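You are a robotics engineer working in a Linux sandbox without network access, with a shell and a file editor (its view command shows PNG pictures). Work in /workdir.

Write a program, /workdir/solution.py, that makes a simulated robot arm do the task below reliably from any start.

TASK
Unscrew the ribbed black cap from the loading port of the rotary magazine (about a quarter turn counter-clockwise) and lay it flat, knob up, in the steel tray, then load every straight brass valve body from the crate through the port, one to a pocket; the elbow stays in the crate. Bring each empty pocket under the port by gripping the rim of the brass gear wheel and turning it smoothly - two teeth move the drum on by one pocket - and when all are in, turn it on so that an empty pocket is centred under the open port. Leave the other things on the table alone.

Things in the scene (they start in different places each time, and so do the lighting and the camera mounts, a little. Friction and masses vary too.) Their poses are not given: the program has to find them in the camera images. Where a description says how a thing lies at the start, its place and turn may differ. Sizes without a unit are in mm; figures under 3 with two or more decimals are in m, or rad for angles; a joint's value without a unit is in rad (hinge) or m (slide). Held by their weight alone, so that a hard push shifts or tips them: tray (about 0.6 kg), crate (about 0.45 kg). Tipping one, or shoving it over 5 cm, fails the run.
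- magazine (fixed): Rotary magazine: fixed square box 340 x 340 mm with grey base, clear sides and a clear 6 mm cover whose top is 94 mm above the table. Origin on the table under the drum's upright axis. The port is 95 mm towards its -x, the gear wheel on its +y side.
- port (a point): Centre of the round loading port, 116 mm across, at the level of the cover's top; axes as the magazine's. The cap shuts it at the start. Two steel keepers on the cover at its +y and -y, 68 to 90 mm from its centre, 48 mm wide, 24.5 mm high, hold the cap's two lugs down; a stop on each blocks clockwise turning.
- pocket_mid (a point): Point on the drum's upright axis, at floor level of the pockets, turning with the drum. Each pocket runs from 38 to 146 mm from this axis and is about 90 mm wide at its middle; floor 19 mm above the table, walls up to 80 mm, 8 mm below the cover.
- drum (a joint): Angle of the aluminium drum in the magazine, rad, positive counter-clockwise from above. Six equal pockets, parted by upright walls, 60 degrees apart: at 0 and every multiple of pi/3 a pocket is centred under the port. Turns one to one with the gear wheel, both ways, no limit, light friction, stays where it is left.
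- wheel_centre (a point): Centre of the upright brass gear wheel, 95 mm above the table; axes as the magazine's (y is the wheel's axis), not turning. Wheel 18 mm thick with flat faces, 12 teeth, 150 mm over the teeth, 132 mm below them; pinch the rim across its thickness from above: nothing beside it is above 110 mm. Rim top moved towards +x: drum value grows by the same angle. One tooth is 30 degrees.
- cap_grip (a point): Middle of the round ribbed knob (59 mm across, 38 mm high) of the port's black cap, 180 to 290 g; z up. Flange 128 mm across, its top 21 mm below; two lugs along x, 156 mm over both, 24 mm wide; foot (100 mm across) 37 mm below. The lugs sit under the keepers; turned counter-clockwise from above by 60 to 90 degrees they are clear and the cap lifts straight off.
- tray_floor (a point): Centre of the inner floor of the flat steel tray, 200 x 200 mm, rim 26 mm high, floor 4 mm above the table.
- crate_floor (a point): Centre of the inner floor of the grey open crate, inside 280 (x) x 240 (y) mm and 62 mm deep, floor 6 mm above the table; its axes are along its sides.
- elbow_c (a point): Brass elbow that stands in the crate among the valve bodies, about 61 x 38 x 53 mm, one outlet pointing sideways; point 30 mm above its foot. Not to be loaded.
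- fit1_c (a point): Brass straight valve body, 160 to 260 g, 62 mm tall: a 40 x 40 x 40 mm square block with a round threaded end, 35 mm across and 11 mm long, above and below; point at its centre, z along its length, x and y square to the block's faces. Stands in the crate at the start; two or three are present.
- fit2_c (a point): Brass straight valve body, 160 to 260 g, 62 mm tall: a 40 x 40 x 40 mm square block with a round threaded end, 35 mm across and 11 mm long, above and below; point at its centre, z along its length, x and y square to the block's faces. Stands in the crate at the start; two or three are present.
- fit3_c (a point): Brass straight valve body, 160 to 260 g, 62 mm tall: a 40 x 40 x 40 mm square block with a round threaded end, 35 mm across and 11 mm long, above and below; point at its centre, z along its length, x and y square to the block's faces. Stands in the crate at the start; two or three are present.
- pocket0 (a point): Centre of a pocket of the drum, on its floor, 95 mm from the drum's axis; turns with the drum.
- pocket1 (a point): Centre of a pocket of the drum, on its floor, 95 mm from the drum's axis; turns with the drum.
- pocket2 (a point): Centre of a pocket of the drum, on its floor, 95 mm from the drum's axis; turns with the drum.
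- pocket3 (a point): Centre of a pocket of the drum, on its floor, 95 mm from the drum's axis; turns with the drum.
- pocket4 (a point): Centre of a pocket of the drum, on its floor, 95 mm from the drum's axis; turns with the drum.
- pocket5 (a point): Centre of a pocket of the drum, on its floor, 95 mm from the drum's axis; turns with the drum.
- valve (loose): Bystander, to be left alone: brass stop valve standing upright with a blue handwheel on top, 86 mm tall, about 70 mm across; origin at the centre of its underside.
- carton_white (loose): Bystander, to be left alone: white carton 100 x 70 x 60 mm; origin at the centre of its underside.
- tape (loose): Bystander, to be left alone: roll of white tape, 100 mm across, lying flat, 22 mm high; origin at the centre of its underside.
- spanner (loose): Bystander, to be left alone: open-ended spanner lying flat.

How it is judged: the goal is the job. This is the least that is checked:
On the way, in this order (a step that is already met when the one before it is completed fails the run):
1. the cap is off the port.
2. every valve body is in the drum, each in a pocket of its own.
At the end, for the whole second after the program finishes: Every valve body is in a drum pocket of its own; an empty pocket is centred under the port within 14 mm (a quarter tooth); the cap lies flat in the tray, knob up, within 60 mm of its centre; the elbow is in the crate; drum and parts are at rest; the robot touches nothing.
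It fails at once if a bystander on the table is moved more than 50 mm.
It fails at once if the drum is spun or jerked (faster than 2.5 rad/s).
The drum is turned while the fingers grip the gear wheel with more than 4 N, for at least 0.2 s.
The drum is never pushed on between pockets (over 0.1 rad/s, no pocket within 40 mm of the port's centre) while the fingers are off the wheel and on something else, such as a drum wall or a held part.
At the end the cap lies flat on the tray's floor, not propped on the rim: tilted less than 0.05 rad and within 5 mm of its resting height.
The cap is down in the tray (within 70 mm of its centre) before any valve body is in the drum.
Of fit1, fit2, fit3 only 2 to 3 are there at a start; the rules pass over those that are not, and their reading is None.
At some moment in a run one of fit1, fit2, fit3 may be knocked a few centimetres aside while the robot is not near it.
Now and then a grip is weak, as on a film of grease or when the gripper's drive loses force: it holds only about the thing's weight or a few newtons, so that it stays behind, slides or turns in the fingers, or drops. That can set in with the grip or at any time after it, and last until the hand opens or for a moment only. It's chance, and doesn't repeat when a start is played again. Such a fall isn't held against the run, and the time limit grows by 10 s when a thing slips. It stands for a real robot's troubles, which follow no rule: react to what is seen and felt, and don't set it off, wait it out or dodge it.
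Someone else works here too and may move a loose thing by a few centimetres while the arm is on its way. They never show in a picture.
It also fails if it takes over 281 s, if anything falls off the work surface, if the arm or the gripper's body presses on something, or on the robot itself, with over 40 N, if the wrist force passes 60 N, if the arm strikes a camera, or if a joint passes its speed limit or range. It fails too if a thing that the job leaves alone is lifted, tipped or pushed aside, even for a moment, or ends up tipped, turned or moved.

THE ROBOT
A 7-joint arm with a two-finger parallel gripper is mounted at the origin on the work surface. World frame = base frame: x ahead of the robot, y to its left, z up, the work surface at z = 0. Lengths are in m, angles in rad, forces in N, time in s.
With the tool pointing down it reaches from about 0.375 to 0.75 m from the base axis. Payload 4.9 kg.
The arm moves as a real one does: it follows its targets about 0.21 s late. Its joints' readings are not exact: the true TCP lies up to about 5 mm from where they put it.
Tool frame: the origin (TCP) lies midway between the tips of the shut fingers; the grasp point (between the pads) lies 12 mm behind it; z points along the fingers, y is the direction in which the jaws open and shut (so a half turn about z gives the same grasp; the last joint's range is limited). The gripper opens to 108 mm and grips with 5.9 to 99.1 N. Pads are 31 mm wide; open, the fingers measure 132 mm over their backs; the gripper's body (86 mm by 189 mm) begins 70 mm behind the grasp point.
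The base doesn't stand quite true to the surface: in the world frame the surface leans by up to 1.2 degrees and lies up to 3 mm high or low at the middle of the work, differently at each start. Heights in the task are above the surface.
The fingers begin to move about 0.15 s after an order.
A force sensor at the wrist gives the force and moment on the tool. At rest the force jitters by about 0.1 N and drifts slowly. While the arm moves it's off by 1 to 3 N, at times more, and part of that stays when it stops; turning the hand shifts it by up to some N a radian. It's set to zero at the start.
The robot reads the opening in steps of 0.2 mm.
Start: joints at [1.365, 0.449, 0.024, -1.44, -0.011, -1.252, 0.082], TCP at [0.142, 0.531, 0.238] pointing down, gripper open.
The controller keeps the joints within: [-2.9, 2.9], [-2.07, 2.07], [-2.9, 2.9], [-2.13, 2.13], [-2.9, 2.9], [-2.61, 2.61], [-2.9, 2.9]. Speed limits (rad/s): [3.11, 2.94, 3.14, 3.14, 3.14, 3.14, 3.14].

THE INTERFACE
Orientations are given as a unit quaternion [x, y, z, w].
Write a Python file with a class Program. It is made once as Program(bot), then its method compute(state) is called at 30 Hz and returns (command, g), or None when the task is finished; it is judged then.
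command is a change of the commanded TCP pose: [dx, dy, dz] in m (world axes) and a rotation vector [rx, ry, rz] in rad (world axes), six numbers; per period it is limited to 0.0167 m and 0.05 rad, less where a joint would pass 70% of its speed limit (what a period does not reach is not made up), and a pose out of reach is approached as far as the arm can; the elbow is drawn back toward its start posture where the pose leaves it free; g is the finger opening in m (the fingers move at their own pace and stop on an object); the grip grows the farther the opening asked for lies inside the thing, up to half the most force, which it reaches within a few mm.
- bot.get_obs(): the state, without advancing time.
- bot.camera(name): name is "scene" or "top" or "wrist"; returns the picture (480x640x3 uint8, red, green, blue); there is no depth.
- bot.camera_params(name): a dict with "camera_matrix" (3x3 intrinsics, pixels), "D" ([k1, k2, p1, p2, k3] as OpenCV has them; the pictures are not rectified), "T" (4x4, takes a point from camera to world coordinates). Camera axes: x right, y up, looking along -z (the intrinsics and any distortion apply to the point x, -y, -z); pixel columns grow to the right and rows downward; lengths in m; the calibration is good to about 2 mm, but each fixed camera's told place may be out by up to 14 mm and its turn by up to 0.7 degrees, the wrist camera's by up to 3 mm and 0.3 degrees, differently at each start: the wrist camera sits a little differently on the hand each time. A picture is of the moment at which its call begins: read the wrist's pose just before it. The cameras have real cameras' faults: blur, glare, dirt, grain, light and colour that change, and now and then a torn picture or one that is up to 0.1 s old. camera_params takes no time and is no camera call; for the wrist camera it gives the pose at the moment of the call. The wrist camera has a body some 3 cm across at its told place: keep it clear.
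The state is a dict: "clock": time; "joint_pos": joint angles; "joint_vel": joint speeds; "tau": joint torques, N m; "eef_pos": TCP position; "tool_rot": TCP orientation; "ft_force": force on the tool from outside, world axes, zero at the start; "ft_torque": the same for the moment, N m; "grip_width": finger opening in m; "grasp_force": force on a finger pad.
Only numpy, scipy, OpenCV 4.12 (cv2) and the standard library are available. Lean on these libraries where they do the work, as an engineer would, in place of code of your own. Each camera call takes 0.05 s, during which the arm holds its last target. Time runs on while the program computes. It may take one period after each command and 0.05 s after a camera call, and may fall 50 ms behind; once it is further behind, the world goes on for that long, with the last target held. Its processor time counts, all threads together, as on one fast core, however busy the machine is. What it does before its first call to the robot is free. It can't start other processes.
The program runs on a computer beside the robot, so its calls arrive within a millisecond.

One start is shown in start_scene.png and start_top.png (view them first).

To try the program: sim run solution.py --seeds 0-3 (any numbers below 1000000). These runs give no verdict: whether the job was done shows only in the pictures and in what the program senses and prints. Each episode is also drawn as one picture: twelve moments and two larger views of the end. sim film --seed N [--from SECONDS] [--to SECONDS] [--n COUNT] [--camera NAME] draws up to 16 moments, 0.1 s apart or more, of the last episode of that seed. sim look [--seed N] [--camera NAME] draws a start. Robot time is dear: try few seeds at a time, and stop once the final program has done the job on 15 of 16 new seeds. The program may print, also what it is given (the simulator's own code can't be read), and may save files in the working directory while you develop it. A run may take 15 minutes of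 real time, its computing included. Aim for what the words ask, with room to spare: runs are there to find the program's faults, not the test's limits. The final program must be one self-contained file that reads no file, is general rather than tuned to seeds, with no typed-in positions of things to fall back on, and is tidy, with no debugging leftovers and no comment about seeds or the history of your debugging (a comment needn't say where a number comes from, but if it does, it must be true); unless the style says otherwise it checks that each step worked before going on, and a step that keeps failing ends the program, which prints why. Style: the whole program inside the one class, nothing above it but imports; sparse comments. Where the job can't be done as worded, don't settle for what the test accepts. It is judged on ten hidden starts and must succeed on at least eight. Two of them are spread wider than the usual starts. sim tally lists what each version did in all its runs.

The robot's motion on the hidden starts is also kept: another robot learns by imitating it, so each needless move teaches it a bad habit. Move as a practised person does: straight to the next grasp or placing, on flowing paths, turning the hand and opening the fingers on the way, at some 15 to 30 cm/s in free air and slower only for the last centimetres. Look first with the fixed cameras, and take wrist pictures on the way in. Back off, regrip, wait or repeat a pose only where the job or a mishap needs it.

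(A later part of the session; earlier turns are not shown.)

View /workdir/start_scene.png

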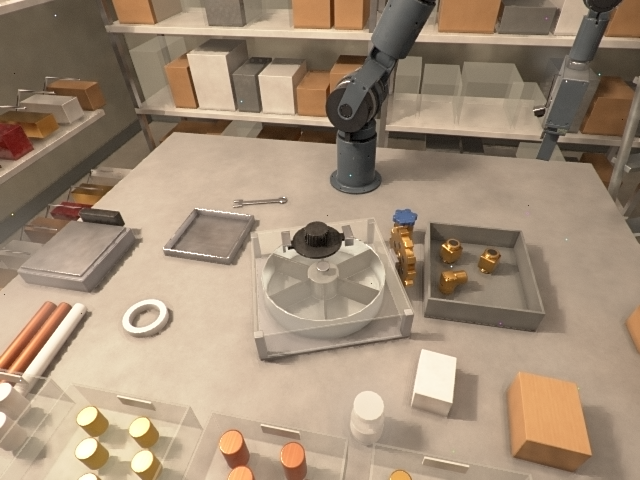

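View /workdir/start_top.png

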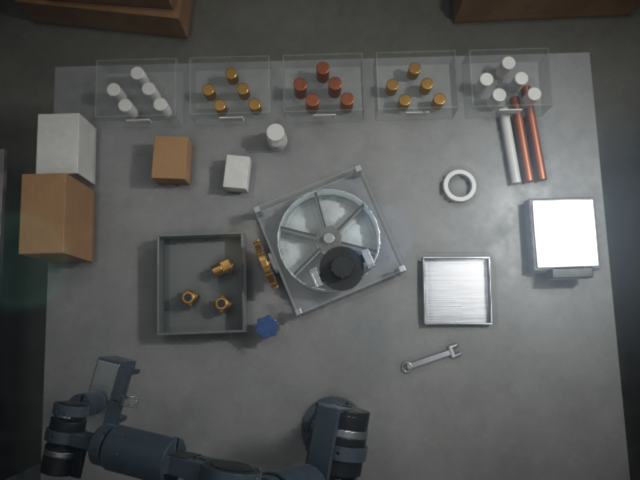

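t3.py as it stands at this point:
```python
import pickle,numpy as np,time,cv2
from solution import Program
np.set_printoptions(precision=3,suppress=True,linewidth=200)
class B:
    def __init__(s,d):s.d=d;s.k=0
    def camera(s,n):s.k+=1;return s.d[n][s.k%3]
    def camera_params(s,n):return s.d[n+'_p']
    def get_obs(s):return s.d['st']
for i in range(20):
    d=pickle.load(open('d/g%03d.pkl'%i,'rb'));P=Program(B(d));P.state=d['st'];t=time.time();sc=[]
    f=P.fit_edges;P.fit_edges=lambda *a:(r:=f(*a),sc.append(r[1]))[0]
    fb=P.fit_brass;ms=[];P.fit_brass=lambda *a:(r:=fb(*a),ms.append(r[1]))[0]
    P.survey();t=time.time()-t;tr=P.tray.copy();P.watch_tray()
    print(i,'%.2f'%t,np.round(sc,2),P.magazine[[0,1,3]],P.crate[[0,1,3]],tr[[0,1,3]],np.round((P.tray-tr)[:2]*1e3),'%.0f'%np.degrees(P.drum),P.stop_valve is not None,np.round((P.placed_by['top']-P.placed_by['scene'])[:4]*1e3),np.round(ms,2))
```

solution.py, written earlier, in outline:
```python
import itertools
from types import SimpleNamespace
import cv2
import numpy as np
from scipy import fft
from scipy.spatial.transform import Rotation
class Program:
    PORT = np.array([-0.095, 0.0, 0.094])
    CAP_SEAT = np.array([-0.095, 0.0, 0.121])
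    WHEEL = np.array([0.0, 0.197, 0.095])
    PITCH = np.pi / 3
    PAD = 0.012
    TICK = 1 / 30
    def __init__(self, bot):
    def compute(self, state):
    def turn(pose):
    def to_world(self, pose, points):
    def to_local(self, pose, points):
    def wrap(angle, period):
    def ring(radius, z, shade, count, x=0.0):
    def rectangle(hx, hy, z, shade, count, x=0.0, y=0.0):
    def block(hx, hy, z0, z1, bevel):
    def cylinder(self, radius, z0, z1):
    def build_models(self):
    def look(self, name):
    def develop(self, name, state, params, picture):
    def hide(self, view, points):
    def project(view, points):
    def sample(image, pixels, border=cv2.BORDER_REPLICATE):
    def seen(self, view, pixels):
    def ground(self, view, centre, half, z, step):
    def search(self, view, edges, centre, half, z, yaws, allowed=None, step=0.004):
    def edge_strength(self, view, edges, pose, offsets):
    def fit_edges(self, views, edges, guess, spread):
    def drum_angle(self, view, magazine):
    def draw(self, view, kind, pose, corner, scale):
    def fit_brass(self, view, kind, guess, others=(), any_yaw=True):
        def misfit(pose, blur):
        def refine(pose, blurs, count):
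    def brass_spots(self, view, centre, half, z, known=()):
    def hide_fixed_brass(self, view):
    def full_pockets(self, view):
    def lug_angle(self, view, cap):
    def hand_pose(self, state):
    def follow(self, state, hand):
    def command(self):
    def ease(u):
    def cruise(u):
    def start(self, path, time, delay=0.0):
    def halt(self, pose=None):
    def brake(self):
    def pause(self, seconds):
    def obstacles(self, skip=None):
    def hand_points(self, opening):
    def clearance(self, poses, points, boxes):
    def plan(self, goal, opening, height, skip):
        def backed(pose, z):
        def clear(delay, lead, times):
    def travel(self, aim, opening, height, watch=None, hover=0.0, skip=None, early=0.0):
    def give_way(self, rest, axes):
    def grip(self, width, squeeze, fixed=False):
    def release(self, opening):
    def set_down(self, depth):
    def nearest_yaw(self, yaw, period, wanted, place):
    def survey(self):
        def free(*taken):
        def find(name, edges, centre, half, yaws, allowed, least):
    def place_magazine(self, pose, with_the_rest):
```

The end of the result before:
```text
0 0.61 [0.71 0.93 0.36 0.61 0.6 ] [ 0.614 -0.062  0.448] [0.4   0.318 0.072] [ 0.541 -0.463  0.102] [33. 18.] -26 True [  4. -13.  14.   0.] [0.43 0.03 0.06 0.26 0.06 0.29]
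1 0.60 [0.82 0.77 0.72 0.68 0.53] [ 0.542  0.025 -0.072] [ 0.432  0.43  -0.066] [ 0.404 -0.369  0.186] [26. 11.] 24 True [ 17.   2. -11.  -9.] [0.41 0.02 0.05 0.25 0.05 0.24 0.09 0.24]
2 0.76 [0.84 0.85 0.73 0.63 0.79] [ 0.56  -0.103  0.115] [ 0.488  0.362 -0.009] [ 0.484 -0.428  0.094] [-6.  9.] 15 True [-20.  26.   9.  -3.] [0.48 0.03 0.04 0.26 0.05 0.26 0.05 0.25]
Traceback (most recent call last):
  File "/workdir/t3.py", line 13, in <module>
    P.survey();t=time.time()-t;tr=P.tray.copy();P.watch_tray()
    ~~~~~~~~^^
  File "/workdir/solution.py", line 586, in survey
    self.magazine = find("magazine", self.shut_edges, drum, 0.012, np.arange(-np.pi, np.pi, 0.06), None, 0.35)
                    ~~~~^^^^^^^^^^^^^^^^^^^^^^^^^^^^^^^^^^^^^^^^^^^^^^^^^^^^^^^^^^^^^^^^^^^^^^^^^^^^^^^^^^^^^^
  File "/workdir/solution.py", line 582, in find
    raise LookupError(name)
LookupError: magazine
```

```bash
cd /workdir; cat > t3.py <<'E'
import pickle,numpy as np,time,cv2,sys
from solution import Program
np.set_printoptions(precision=3,suppress=True,linewidth=250)
class B:
    def __init__(s,d):s.d=d;s.k=0
    def camera(s,n):s.k+=1;return s.d[n][s.k%3]
    def camera_params(s,n):return s.d[n+'_p']
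    def get_obs(s):return s.d['st']
ims=[]
for i in range(20):
    d=pickle.load(open('d/g%03d.pkl'%i,'rb'));P=Program(B(d));P.state=d['st'];t=time.time();sc=[];ss=[]
    f=P.fit_edges;P.fit_edges=lambda *a:(r:=f(*a),sc.append(r[1]))[0]
    fs=P.search;P.search=lambda *a,**k:(r:=fs(*a,**k),ss.append(r))[0]
    fb=P.fit_brass;ms=[];P.fit_brass=lambda *a:(r:=fb(*a),ms.append(r[1]))[0]
    try:P.survey()
    except LookupError as e:print(i,'FAIL',e,sc,ss);continue
    t=time.time()-t;tr=P.tray.copy();P.load=None;P.watch_tray()
    print(i,'%.2f'%t,np.round(sc,2),np.round([x[1] for x in ss],2),P.magazine[[0,1,3]],tr[[0,1,3]],np.round((P.tray-tr)[:4]*1e3),'%.0f'%np.degrees(P.drum),P.stop_valve is not None,np.round((P.placed_by['top']-P.placed_by['scene'])[:4]*1e3),np.round(ms,2))
    v=P.look('scene');im=cv2.resize(d['scene'][0][...,::-1],None,fx=2,fy=2,interpolation=2)
    for po,c in((tr,(0,0,255)),(P.tray,(0,255,0))):
        for u in P.project(v,P.to_world(po,P.tray_edges[::2,:3])):cv2.circle(im,tuple(np.int32((u+.5)*2)),1,c,-1)
    u=P.project(v,tr[:3])*2;ims.append(cv2.getRectSubPix(im,(380,260),(float(u[0]),float(u[1]))))
ims+=[ims[0]*0]*5
cv2.imwrite('m.png',np.vstack([np.hstack(ims[k:k+5]) for k in range(0,len(ims)-5,5)]))
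E
OMP_NUM_THREADS=1 python3 t3.py
```

View /workdir/m.png

```text
0 0.86 [0.71 0.93 0.36 0.61 0.6 ] [0.51 0.34 0.82 0.68 0.29 0.69] [ 0.614 -0.062  0.448] [ 0.541 -0.463  0.102] [ 33.  18.   0. -22.] -26 True [  4. -13.  14.   0.] [0.43 0.03 0.06 0.26 0.06 0.29]
1 0.72 [0.82 0.77 0.72 0.68 0.53] [0.6  0.39 0.66 0.59 0.28 0.62] [ 0.542  0.025 -0.072] [ 0.404 -0.369  0.186] [26. 11.  0. 14.] 24 True [ 17.   2. -11.  -9.] [0.41 0.02 0.05 0.25 0.05 0.24 0.09 0.24]
2 0.84 [0.84 0.85 0.73 0.63 0.79] [0.54 0.4  0.76 0.65 0.32 0.67] [ 0.56  -0.103  0.115] [ 0.484 -0.428  0.094] [-6.  9.  0.  7.] 15 True [-20.  26.   9.  -3.] [0.48 0.03 0.04 0.26 0.05 0.26 0.05 0.25]
3 FAIL magazine [0.2570427440555705] [(array([0.521, 0.311, 0.   , 0.   , 0.   , 0.   ]), np.float32(0.49656242)), (array([0.523, 0.308, 0.   , 1.358, 0.   , 0.   ]), np.float32(0.23774745))]
4 0.81 [0.79 0.71 0.55 0.65 0.48] [0.57 0.34 0.58 0.57 0.27 0.7 ] [ 0.578 -0.079 -0.512] [ 0.407 -0.422 -0.068] [22. 26.  0. -0.] 24 True [ -6.   7.   1. -17.] [0.41 0.03 0.07 0.25 0.07 0.26]
5 FAIL tray [0.8041737545014831, 0.73201511002171, 0.29442121766400653] [(array([ 0.525, -0.089,  0.   ,  0.   ,  0.   ,  0.   ]), np.float32(0.54897314)), (array([ 0.527, -0.092,  0.   ,  0.098,  0.   ,  0.   ]), np.float32(0.38442358)), (array([0.593, 0.288, 0.   , 0.   , 0.   , 0.   ]), np.float32(0.5475125)), (array([ 0.567, -0.438,  0.   ,  0.   ,  0.   ,  0.   ]), np.float32(0.6609121))]
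6 0.78 [0.75 0.9  0.44 0.58 0.65] [0.56 0.36 0.76 0.68 0.38 0.56] [ 0.587 -0.14   0.153] [ 0.51  -0.446  0.141] [ 38. -12.   0. -35.] 20 True [18. -6.  4. 11.] [0.44 0.02 0.08 0.23 0.05 0.25 0.06 0.26]
7 0.86 [0.89 0.83 0.6  0.76 0.58] [0.51 0.47 0.68 0.51 0.32 0.72] [0.624 0.01  0.221] [ 0.499 -0.409 -0.202] [  4.   2.   0. -18.] -29 True [-8. -8. -1. -3.] [0.39 0.02 0.07 0.22 0.06 0.26]
8 0.78 [0.85 0.93 0.56 0.58 0.53] [0.63 0.39 0.66 0.69 0.29 0.68] [ 0.569 -0.098  0.295] [ 0.558 -0.415  0.367] [-1. -0.  0. -7.] 28 True [-14.  -6.   2.   1.] [0.45 0.02 0.08 0.21 0.08 0.21]
9 0.82 [0.8  0.91 0.71 0.64 0.62] [0.52 0.4  0.68 0.56 0.28 0.57] [ 0.596 -0.18  -0.4  ] [ 0.377 -0.462  0.008] [  6.  13.   0. -23.] 19 True [21. -0.  5. -8.] [0.49 0.01 0.06 0.26 0.05 0.26]
10 0.92 [0.83 0.84 0.73 0.7  0.67] [0.59 0.39 0.73 0.67 0.32 0.52] [ 0.582 -0.084  0.014] [ 0.544 -0.39   0.001] [ -1.  19.   0. -56.] 20 True [-7. -5.  1. -9.] [0.49 0.02 0.06 0.26 0.05 0.25]
11 1.05 [0.76 0.61 0.52 0.7  0.92] [0.46 0.34 0.43 0.5  0.23 0.49] [ 0.553 -0.12   0.193] [ 0.511 -0.433  0.179] [-6. -7.  0. -3.] -16 True [-13.  10.   2.  -4.] [0.45 0.02 0.06 0.27 0.04 0.29 0.05 0.28]
12 0.85 [0.79 0.56 0.53 0.6  0.42] [0.66 0.43 0.64 0.72 0.31 0.74] [0.546 0.062 0.336] [ 0.476 -0.303  0.036] [  13.   12.    0. -111.] -22 True [ 7. 11. 16.  4.] [0.47 0.01 0.07 0.19 0.07 0.23]
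13 0.88 [0.8  0.74 0.52 0.61 0.57] [0.55 0.39 0.65 0.54 0.28 0.58] [ 0.552 -0.085 -0.021] [ 0.512 -0.403 -0.138] [24.  7.  0. 19.] 16 True [ 22.   5.   2. -11.] [0.44 0.05 0.06 0.28 0.07 0.27 0.08 0.25]
14 0.88 [0.71 0.73 0.71 0.66 0.7 ] [0.51 0.34 0.7  0.64 0.28 0.61] [ 0.609 -0.05   0.104] [ 0.411 -0.364 -0.12 ] [21.  1.  0.  7.] 25 True [ 6.  7.  9. -1.] [0.42 0.07 0.06 0.23 0.06 0.24 0.08 0.26]
15 0.89 [0.68 0.93 0.36 0.66 0.73] [0.6  0.38 0.78 0.7  0.28 0.6 ] [ 0.583 -0.151 -0.137] [ 0.391 -0.447  0.123] [ 9. 17.  0.  0.] 19 True [ 7.  9. 20.  4.] [0.47 0.02 0.06 0.23 0.07 0.25]
16 1.10 [0.73 0.75 0.42 0.65 0.6 ] [0.55 0.35 0.61 0.67 0.29 0.55] [ 0.583 -0.167 -0.294] [ 0.421 -0.437 -0.363] [ 12.   4.   0. -22.] -21 True [-10. -25.  13.   4.] [0.42 0.08 0.08 0.24 0.09 0.24 0.08 0.24]
17 0.83 [0.87 0.56 0.48 0.77 0.59] [0.51 0.45 0.54 0.63 0.28 0.54] [ 0.544 -0.007  0.098] [ 0.53  -0.363  0.43 ] [15.  4.  0.  1.] -26 True [ 6.  4. 15.  9.] [0.43 0.02 0.06 0.23 0.06 0.24]
18 0.99 [0.78 0.64 0.61 0.69 0.68] [0.5  0.34 0.76 0.58 0.31 0.67] [ 0.611 -0.012  0.15 ] [ 0.557 -0.358  0.239] [14.  5.  0.  4.] -25 True [-22.  13.   5. -12.] [0.47 0.02 0.05 0.21 0.06 0.25 0.05 0.25]
19 0.88 [0.83 0.82 0.36 0.58 0.87] [0.65 0.4  0.61 0.64 0.32 0.72] [0.514 0.005 0.3  ] [ 0.593 -0.306  0.038] [  7. -11.   0.  -9.] 29 True [22. 14. -0. -3.] [0.43 0.02 0.06 0.24 0.06 0.25]
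```

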